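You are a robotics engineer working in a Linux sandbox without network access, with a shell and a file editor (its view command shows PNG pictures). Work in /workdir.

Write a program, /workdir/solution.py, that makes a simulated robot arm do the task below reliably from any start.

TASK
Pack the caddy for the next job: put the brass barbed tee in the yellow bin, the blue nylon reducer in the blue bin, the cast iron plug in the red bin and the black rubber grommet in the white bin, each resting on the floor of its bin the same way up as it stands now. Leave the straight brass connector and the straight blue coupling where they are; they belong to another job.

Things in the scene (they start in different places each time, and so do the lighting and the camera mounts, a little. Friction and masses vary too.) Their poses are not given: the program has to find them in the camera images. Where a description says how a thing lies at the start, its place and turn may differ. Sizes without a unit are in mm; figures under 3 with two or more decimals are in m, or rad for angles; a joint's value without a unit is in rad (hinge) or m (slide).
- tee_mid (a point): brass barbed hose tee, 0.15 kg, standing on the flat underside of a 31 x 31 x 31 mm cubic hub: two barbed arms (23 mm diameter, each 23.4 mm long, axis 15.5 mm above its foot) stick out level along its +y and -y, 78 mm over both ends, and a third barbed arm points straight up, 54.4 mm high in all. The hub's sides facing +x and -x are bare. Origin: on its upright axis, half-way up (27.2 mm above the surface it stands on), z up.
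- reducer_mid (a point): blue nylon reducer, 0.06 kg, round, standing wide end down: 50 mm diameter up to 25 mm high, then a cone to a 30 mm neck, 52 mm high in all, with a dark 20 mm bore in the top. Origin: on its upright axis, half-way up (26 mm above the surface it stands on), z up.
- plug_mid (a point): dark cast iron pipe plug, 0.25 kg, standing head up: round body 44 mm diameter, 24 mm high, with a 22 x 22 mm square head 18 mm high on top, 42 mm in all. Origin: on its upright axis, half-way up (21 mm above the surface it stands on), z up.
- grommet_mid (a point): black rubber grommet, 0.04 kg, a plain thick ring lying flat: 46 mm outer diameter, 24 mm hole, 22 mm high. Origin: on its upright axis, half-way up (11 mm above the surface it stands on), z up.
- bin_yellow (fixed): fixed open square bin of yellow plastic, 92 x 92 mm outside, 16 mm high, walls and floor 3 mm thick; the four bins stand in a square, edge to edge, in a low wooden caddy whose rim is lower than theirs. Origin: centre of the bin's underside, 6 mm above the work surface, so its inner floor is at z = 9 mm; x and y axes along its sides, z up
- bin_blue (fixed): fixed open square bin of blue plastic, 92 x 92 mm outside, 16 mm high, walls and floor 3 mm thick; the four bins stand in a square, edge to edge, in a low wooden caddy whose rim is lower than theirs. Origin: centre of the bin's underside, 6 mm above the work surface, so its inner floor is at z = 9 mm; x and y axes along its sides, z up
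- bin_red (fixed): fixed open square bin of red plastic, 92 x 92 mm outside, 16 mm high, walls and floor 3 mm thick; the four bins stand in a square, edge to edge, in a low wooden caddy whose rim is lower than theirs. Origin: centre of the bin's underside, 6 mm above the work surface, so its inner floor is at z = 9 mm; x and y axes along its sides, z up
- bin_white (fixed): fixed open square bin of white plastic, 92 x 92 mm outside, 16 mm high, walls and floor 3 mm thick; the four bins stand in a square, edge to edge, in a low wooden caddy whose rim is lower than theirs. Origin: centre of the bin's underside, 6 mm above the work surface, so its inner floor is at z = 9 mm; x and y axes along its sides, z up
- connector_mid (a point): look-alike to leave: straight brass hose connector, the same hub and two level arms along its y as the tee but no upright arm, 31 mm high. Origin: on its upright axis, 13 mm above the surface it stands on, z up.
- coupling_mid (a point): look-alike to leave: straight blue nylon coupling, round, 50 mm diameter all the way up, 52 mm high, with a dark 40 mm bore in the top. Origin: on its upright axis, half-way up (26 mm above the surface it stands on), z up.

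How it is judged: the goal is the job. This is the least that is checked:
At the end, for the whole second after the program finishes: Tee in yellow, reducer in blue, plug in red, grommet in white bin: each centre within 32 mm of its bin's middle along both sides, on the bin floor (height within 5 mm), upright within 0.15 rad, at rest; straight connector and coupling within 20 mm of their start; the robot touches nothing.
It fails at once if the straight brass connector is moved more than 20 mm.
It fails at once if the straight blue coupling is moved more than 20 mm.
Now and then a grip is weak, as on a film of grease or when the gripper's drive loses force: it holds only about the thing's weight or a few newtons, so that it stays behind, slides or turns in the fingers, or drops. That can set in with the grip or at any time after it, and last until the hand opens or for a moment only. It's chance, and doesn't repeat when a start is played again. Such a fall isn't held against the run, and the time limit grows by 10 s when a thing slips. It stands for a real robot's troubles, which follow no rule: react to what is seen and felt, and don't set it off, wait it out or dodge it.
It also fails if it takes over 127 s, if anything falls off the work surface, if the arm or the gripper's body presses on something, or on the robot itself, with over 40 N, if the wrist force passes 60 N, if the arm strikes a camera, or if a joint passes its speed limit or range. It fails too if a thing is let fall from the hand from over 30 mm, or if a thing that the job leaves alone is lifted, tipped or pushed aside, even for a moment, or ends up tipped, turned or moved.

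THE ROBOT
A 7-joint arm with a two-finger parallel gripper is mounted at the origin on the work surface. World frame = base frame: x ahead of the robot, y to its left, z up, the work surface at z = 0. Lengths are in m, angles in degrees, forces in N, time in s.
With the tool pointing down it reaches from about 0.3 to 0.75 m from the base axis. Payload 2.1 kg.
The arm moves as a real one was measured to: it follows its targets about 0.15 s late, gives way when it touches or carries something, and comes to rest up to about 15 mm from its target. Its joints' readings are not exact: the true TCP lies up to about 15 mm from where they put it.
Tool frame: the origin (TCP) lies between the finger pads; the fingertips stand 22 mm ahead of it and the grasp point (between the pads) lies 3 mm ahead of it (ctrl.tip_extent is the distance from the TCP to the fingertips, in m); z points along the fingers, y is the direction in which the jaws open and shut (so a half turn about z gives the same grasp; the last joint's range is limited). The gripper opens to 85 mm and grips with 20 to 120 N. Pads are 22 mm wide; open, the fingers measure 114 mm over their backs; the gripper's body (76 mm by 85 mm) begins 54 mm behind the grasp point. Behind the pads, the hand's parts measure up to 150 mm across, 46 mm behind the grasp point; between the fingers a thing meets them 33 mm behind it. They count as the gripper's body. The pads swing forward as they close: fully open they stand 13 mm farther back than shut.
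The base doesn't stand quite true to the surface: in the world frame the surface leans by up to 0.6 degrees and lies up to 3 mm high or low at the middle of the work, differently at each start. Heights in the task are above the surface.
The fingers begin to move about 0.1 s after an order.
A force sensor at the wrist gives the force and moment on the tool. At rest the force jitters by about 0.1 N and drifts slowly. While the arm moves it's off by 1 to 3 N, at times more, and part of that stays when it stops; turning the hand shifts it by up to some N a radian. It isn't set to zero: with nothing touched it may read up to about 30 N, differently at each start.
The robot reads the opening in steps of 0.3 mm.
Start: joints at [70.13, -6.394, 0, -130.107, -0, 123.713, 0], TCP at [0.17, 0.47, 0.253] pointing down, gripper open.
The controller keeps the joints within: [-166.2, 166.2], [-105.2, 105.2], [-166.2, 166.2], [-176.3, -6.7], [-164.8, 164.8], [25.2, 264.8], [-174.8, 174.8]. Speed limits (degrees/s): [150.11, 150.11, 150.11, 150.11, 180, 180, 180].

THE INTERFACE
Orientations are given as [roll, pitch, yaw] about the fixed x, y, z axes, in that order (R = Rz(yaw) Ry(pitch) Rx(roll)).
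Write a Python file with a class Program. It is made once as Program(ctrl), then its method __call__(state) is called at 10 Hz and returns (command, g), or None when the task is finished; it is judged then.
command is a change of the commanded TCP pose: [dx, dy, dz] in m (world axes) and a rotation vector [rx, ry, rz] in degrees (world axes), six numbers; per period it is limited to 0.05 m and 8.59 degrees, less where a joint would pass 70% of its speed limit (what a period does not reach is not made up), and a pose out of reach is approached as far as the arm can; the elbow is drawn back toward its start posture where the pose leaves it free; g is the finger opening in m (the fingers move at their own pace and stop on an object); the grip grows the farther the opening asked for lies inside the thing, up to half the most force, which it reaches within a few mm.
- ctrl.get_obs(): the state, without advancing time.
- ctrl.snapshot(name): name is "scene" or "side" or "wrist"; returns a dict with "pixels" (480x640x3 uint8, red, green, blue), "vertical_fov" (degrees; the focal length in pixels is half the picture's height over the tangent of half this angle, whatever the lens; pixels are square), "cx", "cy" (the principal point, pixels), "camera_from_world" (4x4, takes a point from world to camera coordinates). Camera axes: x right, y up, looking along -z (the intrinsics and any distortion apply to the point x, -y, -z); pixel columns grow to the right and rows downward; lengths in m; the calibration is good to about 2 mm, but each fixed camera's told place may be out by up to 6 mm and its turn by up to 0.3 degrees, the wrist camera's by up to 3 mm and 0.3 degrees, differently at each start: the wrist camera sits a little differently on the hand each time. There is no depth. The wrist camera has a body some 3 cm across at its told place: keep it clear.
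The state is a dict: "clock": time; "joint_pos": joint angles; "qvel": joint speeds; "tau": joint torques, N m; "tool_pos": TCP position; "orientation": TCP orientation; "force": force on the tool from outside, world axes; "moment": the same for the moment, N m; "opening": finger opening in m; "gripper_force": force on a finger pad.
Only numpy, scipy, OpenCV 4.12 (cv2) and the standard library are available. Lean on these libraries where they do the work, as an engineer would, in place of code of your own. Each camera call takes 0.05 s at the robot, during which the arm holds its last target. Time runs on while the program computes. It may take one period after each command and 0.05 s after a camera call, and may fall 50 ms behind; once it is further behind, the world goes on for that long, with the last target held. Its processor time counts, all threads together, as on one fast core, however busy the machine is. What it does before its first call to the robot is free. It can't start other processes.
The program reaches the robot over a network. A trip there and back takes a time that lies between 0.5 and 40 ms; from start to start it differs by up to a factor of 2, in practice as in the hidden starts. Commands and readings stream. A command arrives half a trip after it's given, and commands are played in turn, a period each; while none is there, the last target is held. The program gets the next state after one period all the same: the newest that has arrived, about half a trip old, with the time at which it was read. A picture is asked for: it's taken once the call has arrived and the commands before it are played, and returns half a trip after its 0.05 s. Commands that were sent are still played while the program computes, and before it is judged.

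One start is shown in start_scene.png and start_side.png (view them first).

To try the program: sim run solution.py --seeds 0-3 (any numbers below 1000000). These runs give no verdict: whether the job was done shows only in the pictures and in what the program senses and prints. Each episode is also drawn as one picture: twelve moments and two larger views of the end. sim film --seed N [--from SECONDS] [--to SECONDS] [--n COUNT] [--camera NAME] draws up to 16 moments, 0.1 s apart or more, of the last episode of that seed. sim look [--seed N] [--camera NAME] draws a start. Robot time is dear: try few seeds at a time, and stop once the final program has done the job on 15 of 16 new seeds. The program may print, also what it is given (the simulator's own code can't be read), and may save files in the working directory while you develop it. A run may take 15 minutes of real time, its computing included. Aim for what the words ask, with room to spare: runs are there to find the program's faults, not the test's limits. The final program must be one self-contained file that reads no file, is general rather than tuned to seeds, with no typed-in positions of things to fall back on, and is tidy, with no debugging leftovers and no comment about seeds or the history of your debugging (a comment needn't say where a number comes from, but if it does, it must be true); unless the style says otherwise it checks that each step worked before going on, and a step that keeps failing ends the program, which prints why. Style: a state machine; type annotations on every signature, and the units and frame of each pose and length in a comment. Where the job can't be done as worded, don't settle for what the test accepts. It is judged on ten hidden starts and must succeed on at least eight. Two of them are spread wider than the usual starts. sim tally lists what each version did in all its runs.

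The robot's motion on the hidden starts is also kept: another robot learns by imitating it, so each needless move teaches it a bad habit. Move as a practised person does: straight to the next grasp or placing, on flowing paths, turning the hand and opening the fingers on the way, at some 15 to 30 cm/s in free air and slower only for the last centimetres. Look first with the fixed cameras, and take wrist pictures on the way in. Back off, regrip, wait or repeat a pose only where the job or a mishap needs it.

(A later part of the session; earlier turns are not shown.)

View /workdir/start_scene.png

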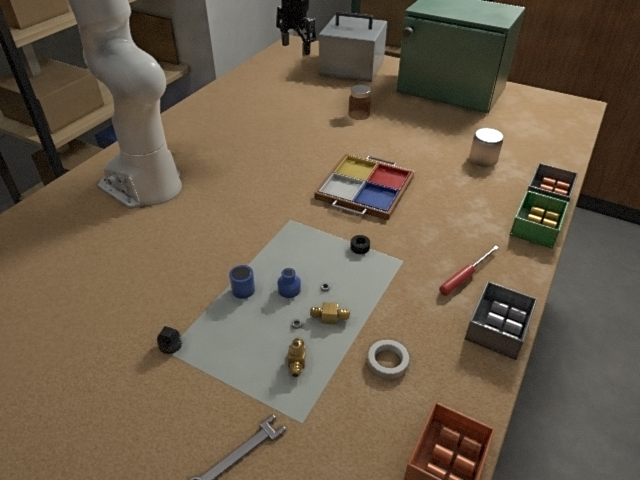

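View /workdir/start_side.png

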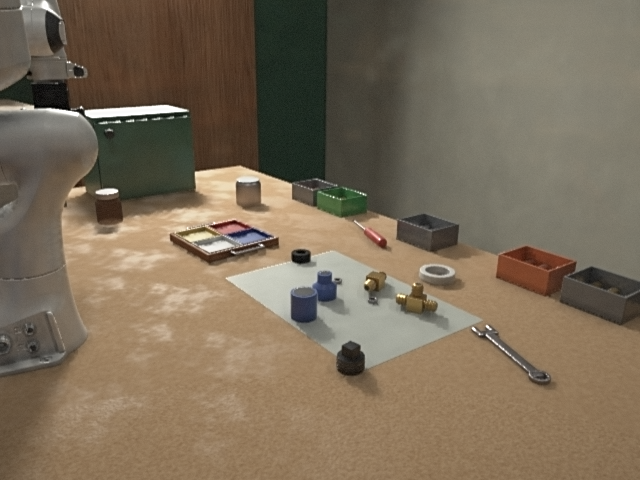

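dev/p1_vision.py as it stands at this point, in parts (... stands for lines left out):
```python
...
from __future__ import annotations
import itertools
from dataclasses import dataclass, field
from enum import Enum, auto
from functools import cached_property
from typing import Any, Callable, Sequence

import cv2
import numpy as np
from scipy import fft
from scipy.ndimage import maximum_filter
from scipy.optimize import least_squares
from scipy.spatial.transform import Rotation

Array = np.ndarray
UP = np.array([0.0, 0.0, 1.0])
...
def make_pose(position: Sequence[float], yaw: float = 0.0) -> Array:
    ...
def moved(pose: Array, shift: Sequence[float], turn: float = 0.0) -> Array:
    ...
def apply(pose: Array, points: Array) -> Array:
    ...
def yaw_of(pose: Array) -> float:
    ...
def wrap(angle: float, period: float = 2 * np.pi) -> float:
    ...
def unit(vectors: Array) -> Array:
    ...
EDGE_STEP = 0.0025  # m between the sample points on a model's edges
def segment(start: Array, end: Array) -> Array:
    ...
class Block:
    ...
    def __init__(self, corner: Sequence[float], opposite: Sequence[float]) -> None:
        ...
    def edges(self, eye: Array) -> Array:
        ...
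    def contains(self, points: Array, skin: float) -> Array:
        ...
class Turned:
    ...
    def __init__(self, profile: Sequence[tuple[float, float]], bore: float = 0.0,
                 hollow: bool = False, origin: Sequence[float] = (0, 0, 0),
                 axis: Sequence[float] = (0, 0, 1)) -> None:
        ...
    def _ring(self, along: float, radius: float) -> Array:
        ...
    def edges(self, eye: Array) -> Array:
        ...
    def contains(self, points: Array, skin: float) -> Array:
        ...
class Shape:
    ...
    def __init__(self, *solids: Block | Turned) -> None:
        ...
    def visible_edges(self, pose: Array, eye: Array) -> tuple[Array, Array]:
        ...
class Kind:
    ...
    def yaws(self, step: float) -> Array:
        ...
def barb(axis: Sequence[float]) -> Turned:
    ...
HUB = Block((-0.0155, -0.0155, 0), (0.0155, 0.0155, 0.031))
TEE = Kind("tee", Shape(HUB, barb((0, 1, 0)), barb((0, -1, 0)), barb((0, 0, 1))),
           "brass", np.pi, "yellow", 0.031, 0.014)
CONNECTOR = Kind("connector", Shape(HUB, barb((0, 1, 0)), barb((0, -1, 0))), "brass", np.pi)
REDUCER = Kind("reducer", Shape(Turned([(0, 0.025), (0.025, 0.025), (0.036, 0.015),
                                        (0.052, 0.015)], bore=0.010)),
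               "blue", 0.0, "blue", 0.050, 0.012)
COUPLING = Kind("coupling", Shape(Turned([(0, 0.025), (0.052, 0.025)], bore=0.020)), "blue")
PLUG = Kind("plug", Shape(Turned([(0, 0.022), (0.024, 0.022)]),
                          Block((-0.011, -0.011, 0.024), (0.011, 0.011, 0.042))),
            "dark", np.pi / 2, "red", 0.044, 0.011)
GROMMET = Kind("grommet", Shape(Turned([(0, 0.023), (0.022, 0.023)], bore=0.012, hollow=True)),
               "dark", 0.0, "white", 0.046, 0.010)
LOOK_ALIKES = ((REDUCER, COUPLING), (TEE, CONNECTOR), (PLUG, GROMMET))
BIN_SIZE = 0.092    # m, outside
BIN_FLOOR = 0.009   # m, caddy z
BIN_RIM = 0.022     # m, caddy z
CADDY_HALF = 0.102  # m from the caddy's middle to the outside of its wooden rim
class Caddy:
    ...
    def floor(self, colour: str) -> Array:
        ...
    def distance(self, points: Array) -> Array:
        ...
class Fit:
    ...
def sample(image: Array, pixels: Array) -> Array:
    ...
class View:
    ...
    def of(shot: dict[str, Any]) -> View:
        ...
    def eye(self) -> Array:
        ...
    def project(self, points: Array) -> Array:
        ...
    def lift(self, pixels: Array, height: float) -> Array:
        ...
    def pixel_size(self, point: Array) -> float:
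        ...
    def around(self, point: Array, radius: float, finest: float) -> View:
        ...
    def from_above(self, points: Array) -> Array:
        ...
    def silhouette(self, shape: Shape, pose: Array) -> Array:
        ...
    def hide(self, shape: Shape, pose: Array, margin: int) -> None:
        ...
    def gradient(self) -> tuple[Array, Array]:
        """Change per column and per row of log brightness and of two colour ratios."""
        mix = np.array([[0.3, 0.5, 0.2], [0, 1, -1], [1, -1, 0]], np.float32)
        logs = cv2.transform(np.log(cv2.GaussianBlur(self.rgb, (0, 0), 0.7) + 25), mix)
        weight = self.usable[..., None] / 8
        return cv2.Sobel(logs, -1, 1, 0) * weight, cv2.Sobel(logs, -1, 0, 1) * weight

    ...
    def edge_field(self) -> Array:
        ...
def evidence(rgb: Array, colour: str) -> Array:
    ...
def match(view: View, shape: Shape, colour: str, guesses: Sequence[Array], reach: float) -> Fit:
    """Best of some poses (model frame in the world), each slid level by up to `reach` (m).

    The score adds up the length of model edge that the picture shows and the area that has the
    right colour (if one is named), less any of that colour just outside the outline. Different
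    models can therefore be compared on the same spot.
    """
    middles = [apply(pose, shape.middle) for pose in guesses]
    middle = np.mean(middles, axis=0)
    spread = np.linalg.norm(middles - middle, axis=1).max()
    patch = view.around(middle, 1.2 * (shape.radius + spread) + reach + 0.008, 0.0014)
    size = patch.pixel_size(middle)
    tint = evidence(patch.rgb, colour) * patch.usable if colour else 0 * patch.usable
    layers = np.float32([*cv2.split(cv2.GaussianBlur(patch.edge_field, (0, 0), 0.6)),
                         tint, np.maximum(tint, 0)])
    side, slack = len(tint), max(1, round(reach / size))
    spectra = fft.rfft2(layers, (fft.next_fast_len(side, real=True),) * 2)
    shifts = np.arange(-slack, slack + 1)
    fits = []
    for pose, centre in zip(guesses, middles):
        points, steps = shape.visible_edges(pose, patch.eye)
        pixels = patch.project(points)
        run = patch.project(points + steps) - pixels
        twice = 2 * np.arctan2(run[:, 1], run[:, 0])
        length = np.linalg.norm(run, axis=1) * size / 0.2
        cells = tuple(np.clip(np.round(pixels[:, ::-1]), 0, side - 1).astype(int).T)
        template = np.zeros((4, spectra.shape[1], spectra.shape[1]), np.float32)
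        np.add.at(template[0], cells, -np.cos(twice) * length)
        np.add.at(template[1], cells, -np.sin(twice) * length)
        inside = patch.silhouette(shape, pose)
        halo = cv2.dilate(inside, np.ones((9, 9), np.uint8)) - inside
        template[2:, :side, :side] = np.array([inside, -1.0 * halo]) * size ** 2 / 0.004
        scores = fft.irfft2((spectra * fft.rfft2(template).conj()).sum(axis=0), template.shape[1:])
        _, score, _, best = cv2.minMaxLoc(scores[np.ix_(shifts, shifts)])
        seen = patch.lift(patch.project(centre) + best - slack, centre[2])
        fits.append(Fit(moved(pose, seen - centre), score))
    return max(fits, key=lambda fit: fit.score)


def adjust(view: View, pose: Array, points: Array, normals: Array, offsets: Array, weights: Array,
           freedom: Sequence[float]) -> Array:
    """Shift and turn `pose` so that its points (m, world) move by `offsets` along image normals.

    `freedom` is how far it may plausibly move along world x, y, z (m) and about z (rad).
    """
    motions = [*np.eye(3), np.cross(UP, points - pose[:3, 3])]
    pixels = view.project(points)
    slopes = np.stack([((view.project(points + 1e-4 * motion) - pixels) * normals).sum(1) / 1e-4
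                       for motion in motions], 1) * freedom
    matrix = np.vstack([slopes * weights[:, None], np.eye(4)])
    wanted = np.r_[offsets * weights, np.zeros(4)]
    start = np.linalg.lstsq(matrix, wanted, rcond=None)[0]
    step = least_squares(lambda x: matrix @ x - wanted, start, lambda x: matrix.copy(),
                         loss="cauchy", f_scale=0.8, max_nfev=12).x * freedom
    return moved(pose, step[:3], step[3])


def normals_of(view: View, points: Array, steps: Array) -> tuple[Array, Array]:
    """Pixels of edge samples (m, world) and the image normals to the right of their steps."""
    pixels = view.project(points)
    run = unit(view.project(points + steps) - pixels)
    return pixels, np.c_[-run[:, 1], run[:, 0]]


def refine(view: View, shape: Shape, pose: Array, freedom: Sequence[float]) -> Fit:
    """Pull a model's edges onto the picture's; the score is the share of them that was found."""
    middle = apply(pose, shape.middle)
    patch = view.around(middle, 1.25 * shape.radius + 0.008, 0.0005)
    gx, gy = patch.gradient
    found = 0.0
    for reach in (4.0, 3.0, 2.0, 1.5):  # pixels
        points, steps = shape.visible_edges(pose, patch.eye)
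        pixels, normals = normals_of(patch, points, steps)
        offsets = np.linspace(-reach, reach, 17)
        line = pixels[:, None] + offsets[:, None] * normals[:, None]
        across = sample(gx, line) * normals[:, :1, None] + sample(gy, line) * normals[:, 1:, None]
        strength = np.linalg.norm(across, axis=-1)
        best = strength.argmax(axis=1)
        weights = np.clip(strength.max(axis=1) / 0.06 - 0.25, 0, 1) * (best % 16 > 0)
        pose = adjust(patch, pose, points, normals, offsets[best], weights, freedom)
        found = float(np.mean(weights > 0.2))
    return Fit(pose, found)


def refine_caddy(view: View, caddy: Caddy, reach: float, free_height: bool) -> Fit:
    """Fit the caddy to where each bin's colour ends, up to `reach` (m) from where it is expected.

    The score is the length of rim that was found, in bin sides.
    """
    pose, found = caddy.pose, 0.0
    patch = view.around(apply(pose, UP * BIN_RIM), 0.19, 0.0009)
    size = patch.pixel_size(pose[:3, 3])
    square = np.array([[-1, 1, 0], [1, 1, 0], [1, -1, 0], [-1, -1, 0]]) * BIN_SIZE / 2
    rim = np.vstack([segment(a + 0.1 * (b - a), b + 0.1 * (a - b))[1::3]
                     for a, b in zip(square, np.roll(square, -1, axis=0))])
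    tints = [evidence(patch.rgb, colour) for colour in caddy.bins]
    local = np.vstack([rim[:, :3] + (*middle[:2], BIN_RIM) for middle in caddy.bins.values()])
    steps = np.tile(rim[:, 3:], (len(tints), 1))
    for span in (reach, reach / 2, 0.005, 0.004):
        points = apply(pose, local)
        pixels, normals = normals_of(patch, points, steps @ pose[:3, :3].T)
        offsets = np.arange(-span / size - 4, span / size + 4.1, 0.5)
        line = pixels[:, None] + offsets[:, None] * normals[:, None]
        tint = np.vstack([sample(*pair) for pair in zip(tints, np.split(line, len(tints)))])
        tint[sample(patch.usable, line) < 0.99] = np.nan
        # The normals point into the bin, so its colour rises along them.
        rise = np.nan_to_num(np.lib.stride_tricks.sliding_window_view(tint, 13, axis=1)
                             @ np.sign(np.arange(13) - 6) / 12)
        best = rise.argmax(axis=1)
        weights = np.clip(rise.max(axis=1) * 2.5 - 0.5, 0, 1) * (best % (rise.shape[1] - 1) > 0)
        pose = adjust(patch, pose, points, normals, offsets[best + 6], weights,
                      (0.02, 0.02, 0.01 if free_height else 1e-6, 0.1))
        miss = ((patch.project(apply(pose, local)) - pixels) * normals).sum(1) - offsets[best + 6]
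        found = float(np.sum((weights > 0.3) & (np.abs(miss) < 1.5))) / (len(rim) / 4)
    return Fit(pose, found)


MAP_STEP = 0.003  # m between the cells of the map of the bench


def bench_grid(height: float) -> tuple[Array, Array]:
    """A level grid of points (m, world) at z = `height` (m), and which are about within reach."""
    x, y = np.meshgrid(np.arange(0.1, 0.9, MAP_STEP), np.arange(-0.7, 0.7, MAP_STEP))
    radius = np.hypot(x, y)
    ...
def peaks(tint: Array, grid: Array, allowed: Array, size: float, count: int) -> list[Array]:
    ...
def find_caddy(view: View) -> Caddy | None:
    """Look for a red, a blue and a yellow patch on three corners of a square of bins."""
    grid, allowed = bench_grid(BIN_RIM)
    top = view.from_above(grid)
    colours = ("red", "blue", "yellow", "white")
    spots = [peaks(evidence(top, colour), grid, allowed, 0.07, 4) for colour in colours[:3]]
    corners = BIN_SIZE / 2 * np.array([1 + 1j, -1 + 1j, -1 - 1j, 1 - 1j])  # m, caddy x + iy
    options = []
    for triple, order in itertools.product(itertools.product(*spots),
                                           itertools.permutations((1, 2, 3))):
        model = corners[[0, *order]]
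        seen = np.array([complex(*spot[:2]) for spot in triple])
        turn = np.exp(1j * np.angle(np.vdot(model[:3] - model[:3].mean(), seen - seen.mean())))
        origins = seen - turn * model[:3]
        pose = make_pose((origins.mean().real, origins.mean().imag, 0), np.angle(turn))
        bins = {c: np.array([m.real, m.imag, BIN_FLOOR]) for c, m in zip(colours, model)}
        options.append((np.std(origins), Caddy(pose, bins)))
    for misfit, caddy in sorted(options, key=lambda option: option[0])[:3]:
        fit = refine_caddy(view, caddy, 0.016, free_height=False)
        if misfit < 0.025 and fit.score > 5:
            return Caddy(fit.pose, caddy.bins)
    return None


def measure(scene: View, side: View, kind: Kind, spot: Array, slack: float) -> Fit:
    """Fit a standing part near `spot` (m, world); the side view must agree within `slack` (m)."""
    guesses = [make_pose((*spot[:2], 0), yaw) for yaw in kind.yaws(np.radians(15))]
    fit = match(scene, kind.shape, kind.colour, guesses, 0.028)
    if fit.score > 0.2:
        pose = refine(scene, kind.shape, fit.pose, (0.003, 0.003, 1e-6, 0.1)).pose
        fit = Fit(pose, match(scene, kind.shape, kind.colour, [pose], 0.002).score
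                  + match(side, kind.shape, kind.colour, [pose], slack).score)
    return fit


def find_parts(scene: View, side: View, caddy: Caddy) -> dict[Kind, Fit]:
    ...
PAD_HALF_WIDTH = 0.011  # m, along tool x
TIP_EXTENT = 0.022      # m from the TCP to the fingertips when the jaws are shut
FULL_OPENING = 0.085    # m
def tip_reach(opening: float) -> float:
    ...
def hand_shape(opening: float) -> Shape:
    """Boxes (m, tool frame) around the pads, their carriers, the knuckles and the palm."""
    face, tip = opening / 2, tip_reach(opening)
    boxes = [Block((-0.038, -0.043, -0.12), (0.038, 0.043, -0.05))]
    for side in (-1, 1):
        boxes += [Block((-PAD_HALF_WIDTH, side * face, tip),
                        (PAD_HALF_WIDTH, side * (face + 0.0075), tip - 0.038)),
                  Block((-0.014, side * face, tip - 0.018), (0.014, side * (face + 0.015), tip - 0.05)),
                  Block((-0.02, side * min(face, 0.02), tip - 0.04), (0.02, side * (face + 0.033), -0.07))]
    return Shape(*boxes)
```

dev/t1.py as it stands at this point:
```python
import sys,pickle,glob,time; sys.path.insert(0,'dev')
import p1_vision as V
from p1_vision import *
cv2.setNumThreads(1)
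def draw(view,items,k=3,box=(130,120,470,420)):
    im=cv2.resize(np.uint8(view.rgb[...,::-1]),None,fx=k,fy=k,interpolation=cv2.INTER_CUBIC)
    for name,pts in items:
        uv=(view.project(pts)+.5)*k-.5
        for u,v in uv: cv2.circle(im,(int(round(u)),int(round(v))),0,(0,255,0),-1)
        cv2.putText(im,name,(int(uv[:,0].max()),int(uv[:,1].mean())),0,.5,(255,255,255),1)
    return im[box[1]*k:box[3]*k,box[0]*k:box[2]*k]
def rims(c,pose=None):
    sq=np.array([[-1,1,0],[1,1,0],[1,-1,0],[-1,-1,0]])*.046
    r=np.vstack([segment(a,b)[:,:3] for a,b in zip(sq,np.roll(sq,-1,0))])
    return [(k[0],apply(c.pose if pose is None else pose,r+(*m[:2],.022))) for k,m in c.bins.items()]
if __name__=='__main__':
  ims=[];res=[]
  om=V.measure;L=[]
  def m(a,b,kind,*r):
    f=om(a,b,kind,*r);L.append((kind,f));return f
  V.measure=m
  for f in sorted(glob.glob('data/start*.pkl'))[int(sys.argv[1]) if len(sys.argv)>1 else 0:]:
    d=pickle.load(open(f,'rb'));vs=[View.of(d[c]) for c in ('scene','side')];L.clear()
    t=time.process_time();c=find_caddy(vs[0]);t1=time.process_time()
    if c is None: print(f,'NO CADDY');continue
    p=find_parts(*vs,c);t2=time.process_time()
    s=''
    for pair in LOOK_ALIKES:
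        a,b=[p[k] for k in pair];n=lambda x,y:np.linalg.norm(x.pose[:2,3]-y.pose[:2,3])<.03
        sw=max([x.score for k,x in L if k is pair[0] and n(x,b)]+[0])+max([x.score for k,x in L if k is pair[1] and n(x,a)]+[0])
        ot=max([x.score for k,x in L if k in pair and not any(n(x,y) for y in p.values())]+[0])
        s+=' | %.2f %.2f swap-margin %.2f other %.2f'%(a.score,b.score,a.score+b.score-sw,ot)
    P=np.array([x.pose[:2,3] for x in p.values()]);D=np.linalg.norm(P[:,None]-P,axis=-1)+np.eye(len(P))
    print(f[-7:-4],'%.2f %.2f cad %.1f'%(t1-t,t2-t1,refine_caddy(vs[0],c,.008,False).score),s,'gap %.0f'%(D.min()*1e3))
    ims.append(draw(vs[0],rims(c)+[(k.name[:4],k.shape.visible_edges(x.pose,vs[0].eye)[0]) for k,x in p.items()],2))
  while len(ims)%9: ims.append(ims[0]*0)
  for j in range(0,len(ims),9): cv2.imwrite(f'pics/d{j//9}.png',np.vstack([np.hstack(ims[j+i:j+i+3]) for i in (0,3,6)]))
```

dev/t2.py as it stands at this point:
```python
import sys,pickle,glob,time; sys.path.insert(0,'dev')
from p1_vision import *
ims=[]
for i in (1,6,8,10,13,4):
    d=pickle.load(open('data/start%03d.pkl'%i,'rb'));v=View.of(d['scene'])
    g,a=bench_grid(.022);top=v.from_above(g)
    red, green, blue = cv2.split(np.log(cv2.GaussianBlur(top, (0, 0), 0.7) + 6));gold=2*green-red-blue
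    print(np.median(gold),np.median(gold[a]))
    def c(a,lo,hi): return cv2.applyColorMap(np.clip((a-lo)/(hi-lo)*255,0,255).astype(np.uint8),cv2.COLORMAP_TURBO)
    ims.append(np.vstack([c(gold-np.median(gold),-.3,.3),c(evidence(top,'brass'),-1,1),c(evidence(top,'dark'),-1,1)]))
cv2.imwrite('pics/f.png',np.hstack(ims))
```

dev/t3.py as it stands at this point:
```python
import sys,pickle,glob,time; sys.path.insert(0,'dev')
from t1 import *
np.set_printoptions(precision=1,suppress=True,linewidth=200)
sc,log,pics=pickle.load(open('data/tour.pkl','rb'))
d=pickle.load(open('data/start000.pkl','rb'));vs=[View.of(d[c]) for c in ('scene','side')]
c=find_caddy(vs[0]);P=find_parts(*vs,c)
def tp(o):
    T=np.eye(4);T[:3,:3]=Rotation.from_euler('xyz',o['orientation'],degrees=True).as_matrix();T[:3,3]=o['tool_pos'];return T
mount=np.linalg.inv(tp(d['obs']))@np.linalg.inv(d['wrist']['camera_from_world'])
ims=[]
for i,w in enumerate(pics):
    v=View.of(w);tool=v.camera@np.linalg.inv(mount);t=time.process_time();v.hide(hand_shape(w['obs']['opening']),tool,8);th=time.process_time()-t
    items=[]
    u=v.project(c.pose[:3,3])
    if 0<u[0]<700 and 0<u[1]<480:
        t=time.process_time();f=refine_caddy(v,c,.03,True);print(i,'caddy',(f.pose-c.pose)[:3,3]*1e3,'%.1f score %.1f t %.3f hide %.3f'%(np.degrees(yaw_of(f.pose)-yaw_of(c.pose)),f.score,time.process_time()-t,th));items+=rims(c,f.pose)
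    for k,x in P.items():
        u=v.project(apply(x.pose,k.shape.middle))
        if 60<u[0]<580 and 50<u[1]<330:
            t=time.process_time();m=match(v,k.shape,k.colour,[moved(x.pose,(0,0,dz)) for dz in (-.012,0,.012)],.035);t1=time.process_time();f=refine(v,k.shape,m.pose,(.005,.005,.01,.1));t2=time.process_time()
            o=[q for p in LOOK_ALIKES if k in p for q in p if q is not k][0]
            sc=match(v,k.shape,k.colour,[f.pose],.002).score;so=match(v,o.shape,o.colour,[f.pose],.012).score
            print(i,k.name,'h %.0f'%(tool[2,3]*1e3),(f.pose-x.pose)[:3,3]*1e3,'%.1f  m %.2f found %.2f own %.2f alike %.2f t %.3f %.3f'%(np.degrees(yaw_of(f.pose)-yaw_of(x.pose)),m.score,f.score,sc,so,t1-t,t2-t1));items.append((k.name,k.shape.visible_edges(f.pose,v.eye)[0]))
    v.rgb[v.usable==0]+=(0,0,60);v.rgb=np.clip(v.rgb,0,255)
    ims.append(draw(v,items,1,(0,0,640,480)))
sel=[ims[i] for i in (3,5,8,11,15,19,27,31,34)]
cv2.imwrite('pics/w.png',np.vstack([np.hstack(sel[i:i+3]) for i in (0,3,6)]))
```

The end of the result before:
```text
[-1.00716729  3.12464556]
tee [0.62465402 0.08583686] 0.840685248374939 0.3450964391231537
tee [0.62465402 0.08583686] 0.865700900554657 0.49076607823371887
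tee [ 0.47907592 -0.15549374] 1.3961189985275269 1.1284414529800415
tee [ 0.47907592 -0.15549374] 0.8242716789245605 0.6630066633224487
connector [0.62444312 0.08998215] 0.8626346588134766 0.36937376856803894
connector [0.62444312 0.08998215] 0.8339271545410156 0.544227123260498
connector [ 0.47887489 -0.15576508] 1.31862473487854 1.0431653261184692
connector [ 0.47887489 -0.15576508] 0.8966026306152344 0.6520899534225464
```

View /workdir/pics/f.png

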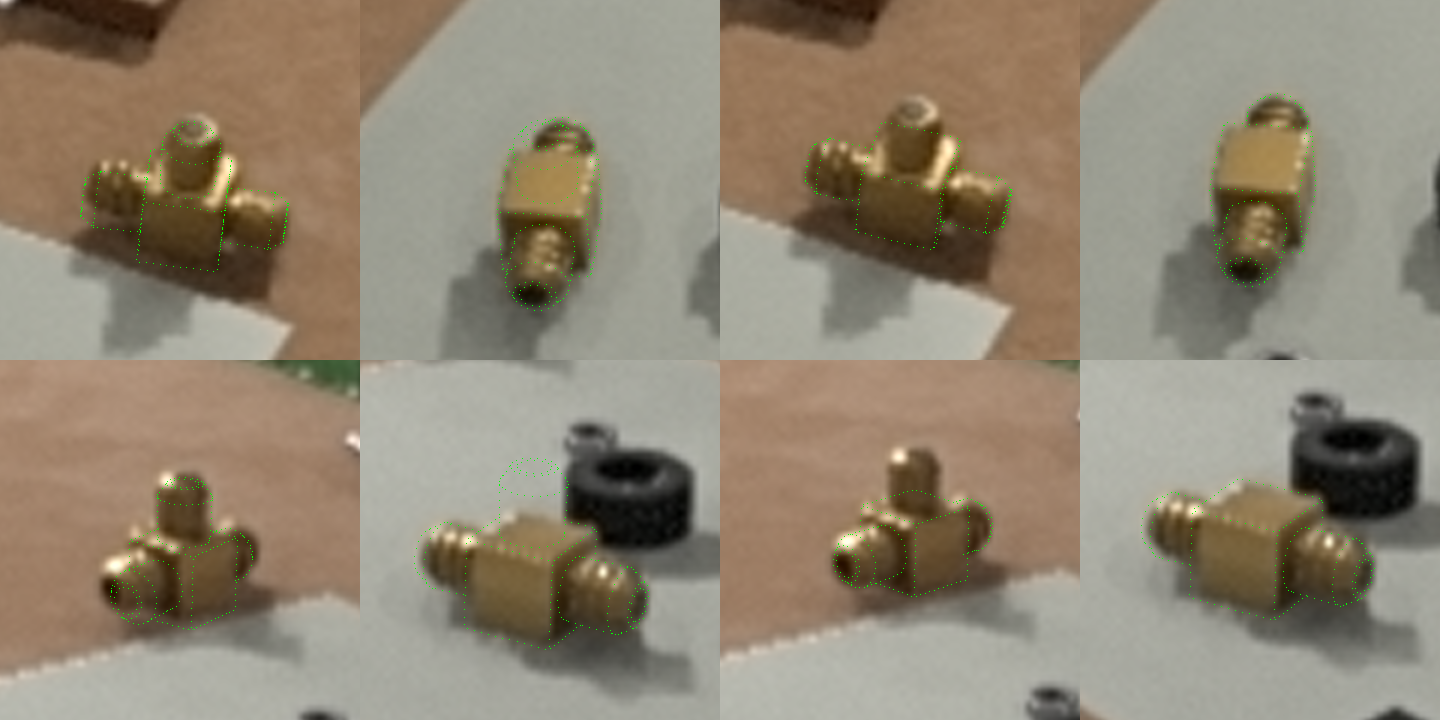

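```bash
cd /workdir; python3 - <<'E'
s=open('dev/p1_vision.py').read()
s=s.replace("[[0.3, 0.5, 0.2], [0, 1, -1], [1, -1, 0]]","[[0.3, 0.5, 0.2], [-1.5, 3, -1.5], [0.7, 0, -0.7]]")
s=s.replace("* size ** 2 / 0.004","* size ** 2 / 0.0025")
s=s.replace("fits.append(Fit(moved(pose, seen - centre), score))","fits.append(Fit(moved(pose, seen - centre), score - 0.15 * length.sum()))")
s=s.replace("""    for reach in (4.0, 3.0, 2.0, 1.5):  # pixels
""","""    widest = min(4.0, 0.004 / patch.pixel_size(middle))  # pixels
    for reach in np.linspace(widest, 1.5, 4):
""")
s=s.replace("Block((-0.038, -0.043, -0.12), (0.038, 0.043, -0.05))","Block((-0.038, -0.043, -0.066), (0.038, 0.043, -0.06))")
s=s.replace("(0.02, side * (face + 0.033), -0.07)","(0.02, side * (face + 0.033), -0.06)")
a=s.index("def refine_caddy(");b=s.index("MAP_STEP = ")
s=s[:a]+'''BIN_MIX = {"red": (1, -1, 0), "blue": (-1, 0, 1), "yellow": (0, 1, -1), "white": (0, 0, 0.7)}


def refine_caddy(view: View, caddy: Caddy, reach: float, free_height: bool) -> Fit:
    """Fit the caddy to where each bin's colour ends, up to `reach` (m) from where it is expected.

    The score is the length of rim that was found, in bin sides.
    """
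    pose, found = caddy.pose, 0.0
    patch = view.around(apply(pose, UP * BIN_RIM), 0.19, 0.0008)
    size = patch.pixel_size(pose[:3, 3])
    square = np.array([[-1, 1, 0], [1, 1, 0], [1, -1, 0], [-1, -1, 0]]) * BIN_SIZE / 2
    rim = np.vstack([segment(a + 0.1 * (b - a), b + 0.1 * (a - b))[1::3]
                     for a, b in zip(square, np.roll(square, -1, axis=0))])
    local = np.vstack([rim[:, :3] + (*middle[:2], BIN_RIM) for middle in caddy.bins.values()])
    steps = np.tile(rim[:, 3:], (len(caddy.bins), 1))
    # Colour evidence finds a rim from afar but bleeds into dark gaps; plain amounts of colour do not.
    coarse = [evidence(patch.rgb, colour) for colour in caddy.bins]
    fine = [patch.rgb @ np.float32(BIN_MIX[colour]) / 20 for colour in caddy.bins]
    for span, layers, half in ((reach, coarse, 6), (reach / 3, coarse, 6),
                               (0.004, fine, 3), (0.002, fine, 3)):
        points = apply(pose, local)
        pixels, normals = normals_of(patch, points, steps @ pose[:3, :3].T)
        count = round(2 * span / size) + half + 1
        offsets = np.arange(-count, count + 1) / 2  # pixels, positive into the bin
        line = pixels[:, None] + offsets[:, None] * normals[:, None]
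        amount = np.vstack([sample(*pair) for pair in zip(layers, np.split(line, len(layers)))])
        amount[sample(patch.usable, line) < 0.99] = np.nan
        step = np.sign(np.arange(-half, half + 1)) / (2 * half)
        rise = np.nan_to_num(sliding_window_view(amount, len(step), axis=1) @ step)
        best = rise.argmax(axis=1)
        weights = np.clip(rise.max(axis=1) * 2.5 - 0.4, 0, 1) * (best % (rise.shape[1] - 1) > 0)
        pose = adjust(patch, pose, points, normals, offsets[best + half], weights,
                      (0.02, 0.02, 0.01 if free_height else 1e-6, 0.1))
        moves = ((patch.project(apply(pose, local)) - pixels) * normals).sum(1)
        hits = (weights > 0.2) & (np.abs(moves - offsets[best + half]) < 1.5)
        found = float(hits.sum()) / (len(rim) / 4)
    return Fit(pose, found)


'''+s[b:]
s=s.replace("from scipy import fft","from numpy.lib.stride_tricks import sliding_window_view\nfrom scipy import fft")
s=s.replace("if fit.score > 0.2:","if fit.score > 0:")
open('dev/p1_vision.py','w').write(s)
E
export OMP_NUM_THREADS=1 OPENBLAS_NUM_THREADS=1; python3 dev/t1.py; python3 dev/t3.py | sort -s -k2,2 | grep -v coupling | cut -c1-110
```

```text
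000 0.08 0.55 cad 9.1  | 3.30 3.83 swap-margin 2.94 other 0.00 | 2.19 1.94 swap-margin 1.03 other 0.00 | 1.41 1.60 swap-margin 0.99 other 0.00 gap 106
001 0.06 0.66 cad 15.5  | 3.12 2.92 swap-margin 2.31 other 0.00 | 1.72 1.89 swap-margin 0.70 other 0.00 | 2.12 2.66 swap-margin 1.13 other 0.00 gap 98
002 0.07 0.92 cad 13.7  | 2.57 3.50 swap-margin 3.95 other 0.81 | 2.00 1.87 swap-margin 0.74 other 0.00 | 2.36 2.43 swap-margin 1.22 other 0.00 gap 83
003 0.07 0.88 cad 11.4  | 2.66 3.84 swap-margin 2.75 other 0.00 | 1.35 1.87 swap-margin 0.68 other 0.00 | 2.06 2.58 swap-margin 0.75 other 0.00 gap 81
004 0.06 0.53 cad 13.3  | 2.94 3.38 swap-margin 2.67 other 0.00 | 1.35 1.57 swap-margin 0.57 other 0.00 | 1.93 2.31 swap-margin 1.50 other 0.00 gap 92
005 0.05 0.60 cad 15.1  | 3.30 3.38 swap-margin 2.65 other 0.00 | 2.61 1.99 swap-margin 0.94 other 0.00 | 1.92 2.78 swap-margin 0.93 other 0.00 gap 121
006 0.07 0.57 cad 13.1  | 2.33 3.59 swap-margin 2.87 other 0.00 | 1.95 1.64 swap-margin 0.79 other 0.00 | 2.00 2.31 swap-margin 1.23 other 0.00 gap 116
007 0.06 0.61 cad 11.4  | 3.12 2.80 swap-margin 2.05 other 0.00 | 1.66 1.76 swap-margin 0.86 other 0.00 | 2.17 2.47 swap-margin 1.37 other 0.00 gap 77
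008 0.06 0.64 cad 11.7  | 2.26 2.54 swap-margin 2.20 other 0.00 | 1.07 0.39 swap-margin 0.33 other 0.00 | 2.03 2.52 swap-margin 0.90 other 0.00 gap 76
009 0.07 0.68 cad 14.2  | 3.06 3.22 swap-margin 2.66 other 0.00 | 1.92 1.45 swap-margin 0.73 other 0.00 | 2.12 2.51 swap-margin 1.10 other 0.00 gap 123
010 0.07 0.56 cad 11.2  | 2.64 1.79 swap-margin 1.97 other 0.00 | 0.66 0.53 swap-margin 0.47 other 0.00 | 0.50 2.05 swap-margin 0.46 other 0.00 gap 100
011 0.08 0.75 cad 14.9  | 3.00 3.69 swap-margin 2.61 other 0.00 | 1.59 1.57 swap-margin 0.69 other 0.00 | 2.14 2.55 swap-margin 1.26 other 0.00 gap 88
012 0.10 0.85 cad 14.4  | 3.01 2.21 swap-margin 2.07 other 0.00 | 1.81 1.67 swap-margin 1.12 other 0.00 | 2.22 2.76 swap-margin 0.84 other 0.00 gap 97
013 0.06 0.65 cad 13.8  | 3.06 2.96 swap-margin 2.23 other 0.00 | 1.07 1.15 swap-margin 0.50 other 0.00 | 1.71 2.29 swap-margin 1.02 other 0.00 gap 119
014 0.09 0.65 cad 14.9  | 3.38 3.67 swap-margin 2.93 other 0.00 | 2.25 2.26 swap-margin 0.82 other 0.00 | 2.26 2.64 swap-margin 0.79 other 0.00 gap 111
015 0.06 0.66 cad 12.6  | 3.15 3.64 swap-margin 2.61 other 0.00 | 2.28 2.04 swap-margin 0.81 other 0.00 | 2.44 2.30 swap-margin 1.15 other 0.00 gap 120
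2 caddy [  9.4 -12.9  22.8] 1.3 score 4.5 t 0.057 hide 0.004
3 caddy [ 13.  -17.8  13.9] 0.9 score 7.8 t 0.043 hide 0.003
4 caddy [ 12.4 -20.5  11.7] 0.9 score 12.3 t 0.051 hide 0.003
5 caddy [ 12.7 -21.5  10.6] 1.0 score 12.8 t 0.047 hide 0.003
6 caddy [ 12.6 -21.8  10.2] 1.0 score 11.3 t 0.053 hide 0.004
7 caddy [  9.9 -21.7   8.3] 0.9 score 7.7 t 0.049 hide 0.003
8 caddy [  7.9 -20.1   5.9] 1.1 score 4.9 t 0.047 hide 0.003
9 caddy [  7.9 -19.    5. ] 1.2 score 4.1 t 0.044 hide 0.004
10 caddy [  7.5 -18.    5.2] 1.0 score 2.3 t 0.051 hide 0.004
11 caddy [  7.9 -17.1   3.7] 1.0 score 1.8 t 0.044 hide 0.003
12 caddy [  6.8 -18.    6.8] 1.2 score 2.1 t 0.056 hide 0.003
13 caddy [  6.7 -20.4   5.4] 1.2 score 6.6 t 0.065 hide 0.003
14 connector h 140 [ 12.8 -20.    5. ] 1.0  m 1.41 found 0.78 own 1.41 alike 1.06 t 0.016 0.019
15 connector h 156 [  9.1 -23.    4.6] 0.0  m 1.33 found 0.78 own 1.49 alike 1.28 t 0.015 0.020
16 connector h 158 [  8.4 -22.7   6.6] 0.1  m 1.40 found 0.70 own 1.46 alike 1.20 t 0.016 0.022
17 connector h 141 [  8.5 -22.6   6.2] -0.2  m 1.28 found 0.61 own 1.36 alike 1.17 t 0.015 0.021
21 connector h 109 [  2.6 -26.5  -6.4] 0.2  m 1.41 found 0.64 own 1.43 alike 1.15 t 0.017 0.022
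23 connector h 147 [  2.2 -15.9  -5.7] 1.0  m 1.44 found 0.70 own 1.55 alike 1.15 t 0.015 0.020
3 grommet h 182 [ 22.7 -24.2   0.4] -0.0  m 1.51 found 0.69 own 1.45 alike 1.14 t 0.010 0.017
4 grommet h 160 [ 18.5 -25.4   0.6] 0.0  m 1.74 found 0.82 own 1.75 alike 1.51 t 0.012 0.016
7 grommet h 150 [ 15.7 -22.5   0.2] -0.0  m 1.43 found 0.83 own 1.39 alike 1.15 t 0.010 0.012
8 grommet h 157 [ 15.9 -20.2  -3.6] -0.0  m 1.43 found 0.84 own 1.39 alike 1.09 t 0.011 0.012
9 grommet h 144 [ 16.  -19.4  -3. ] -0.0  m 1.44 found 0.84 own 1.43 alike 1.13 t 0.011 0.013
10 grommet h 114 [ 15.6 -18.2  -1.6] -0.0  m 1.41 found 0.87 own 1.45 alike 1.15 t 0.011 0.013
11 grommet h 100 [ 15.8 -17.8  -1.8] -0.0  m 1.46 found 0.81 own 1.49 alike 1.22 t 0.011 0.014
12 grommet h 102 [ 15.4 -17.8  -1.4] -0.0  m 1.45 found 0.84 own 1.45 alike 1.20 t 0.011 0.012
13 grommet h 119 [ 12.  -20.   -0.3] -0.0  m 1.34 found 0.84 own 1.36 alike 1.08 t 0.010 0.012
15 plug h 156 [ 10.3 -21.2   2.2] -4.2  m 1.17 found 0.84 own 1.21 alike 1.09 t 0.010 0.014
16 plug h 158 [  8.2 -21.8   3. ] -6.9  m 1.16 found 0.76 own 1.14 alike 1.14 t 0.010 0.015
17 plug h 141 [  8.2 -21.4   3.5] -4.4  m 1.15 found 0.77 own 1.17 alike 1.12 t 0.011 0.015
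18 plug h 112 [  8.3 -20.4   4.3] -4.4  m 1.15 found 0.73 own 1.19 alike 1.11 t 0.011 0.017
19 plug h 99 [  8.6 -20.2   4. ] -5.5  m 1.15 found 0.71 own 1.21 alike 1.11 t 0.012 0.015
20 plug h 98 [  8.1 -19.9   4.9] -5.2  m 1.13 found 0.79 own 1.14 alike 1.04 t 0.013 0.016
21 plug h 109 [  6.7 -19.    1.1] -1.3  m 1.30 found 0.74 own 1.30 alike 1.18 t 0.012 0.016
22 reducer h 128 [  6.7 -18.7   7. ] -0.0  m 2.18 found 0.86 own 2.20 alike 1.06 t 0.013 0.015
23 reducer h 147 [  4.7 -16.8   3.1] -0.0  m 1.86 found 0.81 own 1.84 alike 1.00 t 0.013 0.015
24 reducer h 159 [  2.9 -15.4   2.5] -0.0  m 1.81 found 0.83 own 1.83 alike 1.03 t 0.014 0.015
25 reducer h 141 [  3.2 -15.2   2.3] -0.0  m 1.82 found 0.81 own 1.77 alike 0.98 t 0.012 0.015
26 reducer h 112 [  3.2 -14.2   3.6] 0.0  m 1.68 found 0.77 own 1.71 alike 0.87 t 0.014 0.014
27 reducer h 99 [  3.5 -13.7   3.8] 0.0  m 1.57 found 0.76 own 1.61 alike 0.81 t 0.014 0.016
28 reducer h 99 [  3.4 -13.7   4.1] 0.0  m 1.33 found 0.68 own 1.37 alike 0.66 t 0.014 0.016
29 reducer h 113 [  9.  -14.   -5.2] 0.0  m 0.41 found 0.27 own 0.43 alike 0.31 t 0.013 0.015
30 reducer h 139 [  8.3 -11.2   2.2] -0.0  m 1.91 found 0.75 own 1.88 alike 0.95 t 0.014 0.016
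29 tee h 113 [  2.3 -16.3   0.1] 0.9  m 1.49 found 0.69 own 1.53 alike 1.20 t 0.020 0.028
30 tee h 139 [  4.6 -14.3   1.3] 1.3  m 1.07 found 0.76 own 1.04 alike 0.82 t 0.017 0.028
31 tee h 157 [  6.4 -12.7  -0.4] 1.6  m 1.04 found 0.78 own 1.08 alike 0.78 t 0.016 0.025
32 tee h 143 [  6.3 -13.    2. ] 1.5  m 1.08 found 0.65 own 1.01 alike 0.77 t 0.017 0.024
33 tee h 113 [  6.6 -12.3   3.1] 1.2  m 1.13 found 0.67 own 1.05 alike 0.81 t 0.018 0.023
34 tee h 100 [  6.7 -11.8   2.7] 1.2  m 1.03 found 0.64 own 0.94 alike 0.78 t 0.020 0.024
35 tee h 148 [  6.4 -12.2   0.3] 1.5  m 1.14 found 0.73 own 1.08 alike 0.82 t 0.017 0.025
```

```bash
cd /workdir; python3 - <<'E'
s=open('dev/p1_vision.py').read()
a=s.index("def adjust(");b=s.index("def normals_of(")
s=s[:a]+'''def adjust(view: View, pose: Array, points: Array, normals: Array, offsets: Array, weights: Array,
           freedom: Sequence[float]) -> Array:
    """Shift and turn `pose` so that its points (m, world) move by `offsets` along image normals.

    `freedom` says how far it may plausibly go level and up (m), and tilt and turn (rad).
    """
    scale = np.repeat(freedom, (2, 1, 2, 1))
    motions = [*np.eye(3), *(np.cross(axis, points - pose[:3, 3]) for axis in np.eye(3))]
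    pixels = view.project(points)
    slopes = np.stack([((view.project(points + 1e-4 * motion) - pixels) * normals).sum(1) / 1e-4
                       for motion in motions], 1) * scale
    matrix = np.vstack([slopes * weights[:, None], np.eye(6)])
    wanted = np.r_[offsets * weights, np.zeros(6)]
    start = np.linalg.lstsq(matrix, wanted, rcond=None)[0]
    step = least_squares(lambda x: matrix @ x - wanted, start, lambda x: matrix.copy(),
                         loss="cauchy", f_scale=0.8, max_nfev=10).x * scale
    result = moved(pose, step[:3])
    result[:3, :3] = Rotation.from_rotvec(step[3:]).as_matrix() @ pose[:3, :3]
    return result


'''+s[b:]
s=s.replace("(0.003, 0.003, 1e-6, 0.1)","(0.003, 0, 0, 0.1)")
s=s.replace("reach: float, free_height: bool) -> Fit:","reach: float, freedom: Sequence[float]) -> Fit:")
s=s.replace("""offsets[best + half], weights,
                      (0.02, 0.02, 0.01 if free_height else 1e-6, 0.1))""","offsets[best + half], weights, freedom)")
s=s.replace("free_height=False","(0.02, 0, 0, 0.1)")
open('dev/p1_vision.py','w').write(s)
E
sed -i 's/refine_caddy(vs\[0\],c,.008,False)/refine_caddy(vs[0],c,.008,(.02,0,0,.1))/' dev/t1.py
sed -i 's/refine_caddy(v,c,.03,True)/refine_caddy(v,c,.03,(.02,.008,.004,.1))/; s/(.005,.005,.01,.1)/(.005,.01,0,.1)/; s/(f.pose-c.pose)\[:3,3\]\*1e3,/(f.pose-c.pose)[:3,3]*1e3,np.degrees(f.pose[:2,2]),(apply(f.pose,c.bins["white"])-c.floor("white"))*1e3,/' dev/t3.py
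cat > dev/t5.py <<'E'
import sys,pickle,glob,time; sys.path.insert(0,'dev')
from t1 import *
np.set_printoptions(precision=1,suppress=True,linewidth=200)
def tp(o):
    T=np.eye(4);T[:3,:3]=Rotation.from_euler('xyz',o['orientation'],degrees=True).as_matrix();T[:3,3]=o['tool_pos'];return T
ims=[];R=[]
for f in sorted(glob.glob('data/start*.pkl')):
    d=pickle.load(open(f,'rb'));v=View.of(d['wrist']);v.camera=np.linalg.inv(tp(d['obs']))@v.camera
    F=np.diag([1.,-1,-1,1]);v.camera=F@v.camera
    o=d['obs']['opening'];tip=tip_reach(o)
    sh=Shape(*[Block((-.011,s*o/2,tip),(.011,s*(o/2+.0075),tip-.02)) for s in (-1,1)])
    m=match(v,sh,'',[moved(F,(0,0,z)) for z in (-.003,-.0015,0,.0015,.003)],.005);g=refine(v,sh,m.pose,(.002,.002,0,0))
    print(f[-7:-4],m.pose[:3,3]*1e3,g.pose[:3,3]*1e3,'%.2f %.2f'%(m.score,g.score));R.append(g.pose[:3,3]*1e3)
    ims.append(draw(v,[('',sh.visible_edges(g.pose,v.eye)[0])],2,(100,290,520,420)))
print(np.mean(R,0),np.std(R,0))
cv2.imwrite('pics/f.png',np.vstack([np.hstack(ims[i:i+2]) for i in range(0,10,2)]))
E
export OMP_NUM_THREADS=1 OPENBLAS_NUM_THREADS=1; python3 dev/t3.py | grep caddy;python3 dev/t5.py
```

View /workdir/pics/f.png

```text
2 caddy [  8.9 -13.   23.4] [0.1 0.2] [  9.6 -14.   23.6] 1.2 score 4.4 t 0.064 hide 0.004
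3 caddy [ 13.8 -18.   14.2] [-1.4  0.2] [ 14.2 -18.8  13. ] 0.9 score 7.9 t 0.067 hide 0.006
4 caddy [ 12.7 -20.6  12.2] [-0.7  1.4] [ 13.  -21.   12.5] 0.6 score 11.5 t 0.068 hide 0.005
5 caddy [ 13.  -21.7  11.4] [-1.4  0.9] [ 13.4 -22.3  10.7] 0.9 score 13.1 t 0.073 hide 0.006
6 caddy [ 13.1 -22.   11.4] [-2.2  0.5] [ 13.4 -22.8   9.7] 1.0 score 12.3 t 0.072 hide 0.006
7 caddy [  9.8 -21.9   8.6] [-0.   0.4] [ 10.3 -22.6   8.9] 0.8 score 7.5 t 0.068 hide 0.005
8 caddy [  8.6 -18.2   2.9] [ 0.1 -1.1] [  9.5 -19.6   2.2] 1.3 score 4.1 t 0.063 hide 0.005
9 caddy [  7.7 -19.1   5.3] [0.1 0. ] [  8.4 -20.2   5.4] 1.1 score 4.1 t 0.050 hide 0.004
10 caddy [  7.6 -17.7   4.6] [-0. -0.] [  8.4 -18.8   4.6] 1.2 score 2.3 t 0.068 hide 0.003
11 caddy [  7.9 -17.    3.7] [-0. -0.] [  8.5 -17.9   3.7] 1.0 score 1.8 t 0.081 hide 0.005
12 caddy [  6.9 -18.    6.6] [-0.1 -0. ] [  7.7 -19.1   6.5] 1.1 score 2.0 t 0.060 hide 0.004
13 caddy [  7.7 -20.7   5. ] [-1.4  0.4] [  7.9 -21.3   4. ] 0.6 score 7.0 t 0.066 hide 0.005
000 [1.6 1.4 3. ] [-1.   0.6  3. ] 0.24 0.52
001 [ 1.6 -2.8  3. ] [ 0.3 -3.   3.5] 0.25 0.55
002 [-0.  0.  3.] [-0.5 -0.3  3.4] 0.28 0.56
003 [ 5.  -1.5 -1.5] [2.4 0.3 1. ] 0.22 0.56
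004 [-1.6  0.   0. ] [-2.7 -0.3 -1.5] 0.23 0.46
005 [-1.6  0.   1.5] [-3.5 -0.2  2.2] 0.26 0.57
006 [ 0. -0.  3.] [-2.4  0.8  2.8] 0.23 0.51
007 [ 1.6 -1.4  1.5] [-0.9 -1.7  4. ] 0.23 0.49
008 [-0.  -1.4  3. ] [-2.  -1.5  2.9] 0.22 0.49
009 [0. 0. 3.] [-1.1  0.7  3.9] 0.23 0.46
010 [ 3.3 -2.9 -1.5] [ 1.2 -2.8  1.3] 0.26 0.47
011 [ 3.3 -0.   1.5] [0.7 0.  3. ] 0.28 0.57
012 [-0.  -1.4  3. ] [-2.9 -0.8  3.6] 0.24 0.54
013 [ 3.3 -0.   1.5] [1.1 0.6 2.5] 0.24 0.55
014 [-0.  0.  3.] [-1.2  1.   2.9] 0.25 0.47
015 [-0.  -2.7  3. ] [-0.4 -2.8  3. ] 0.23 0.55
[-0.8 -0.6  2.6] [1.6 1.3 1.3]
```

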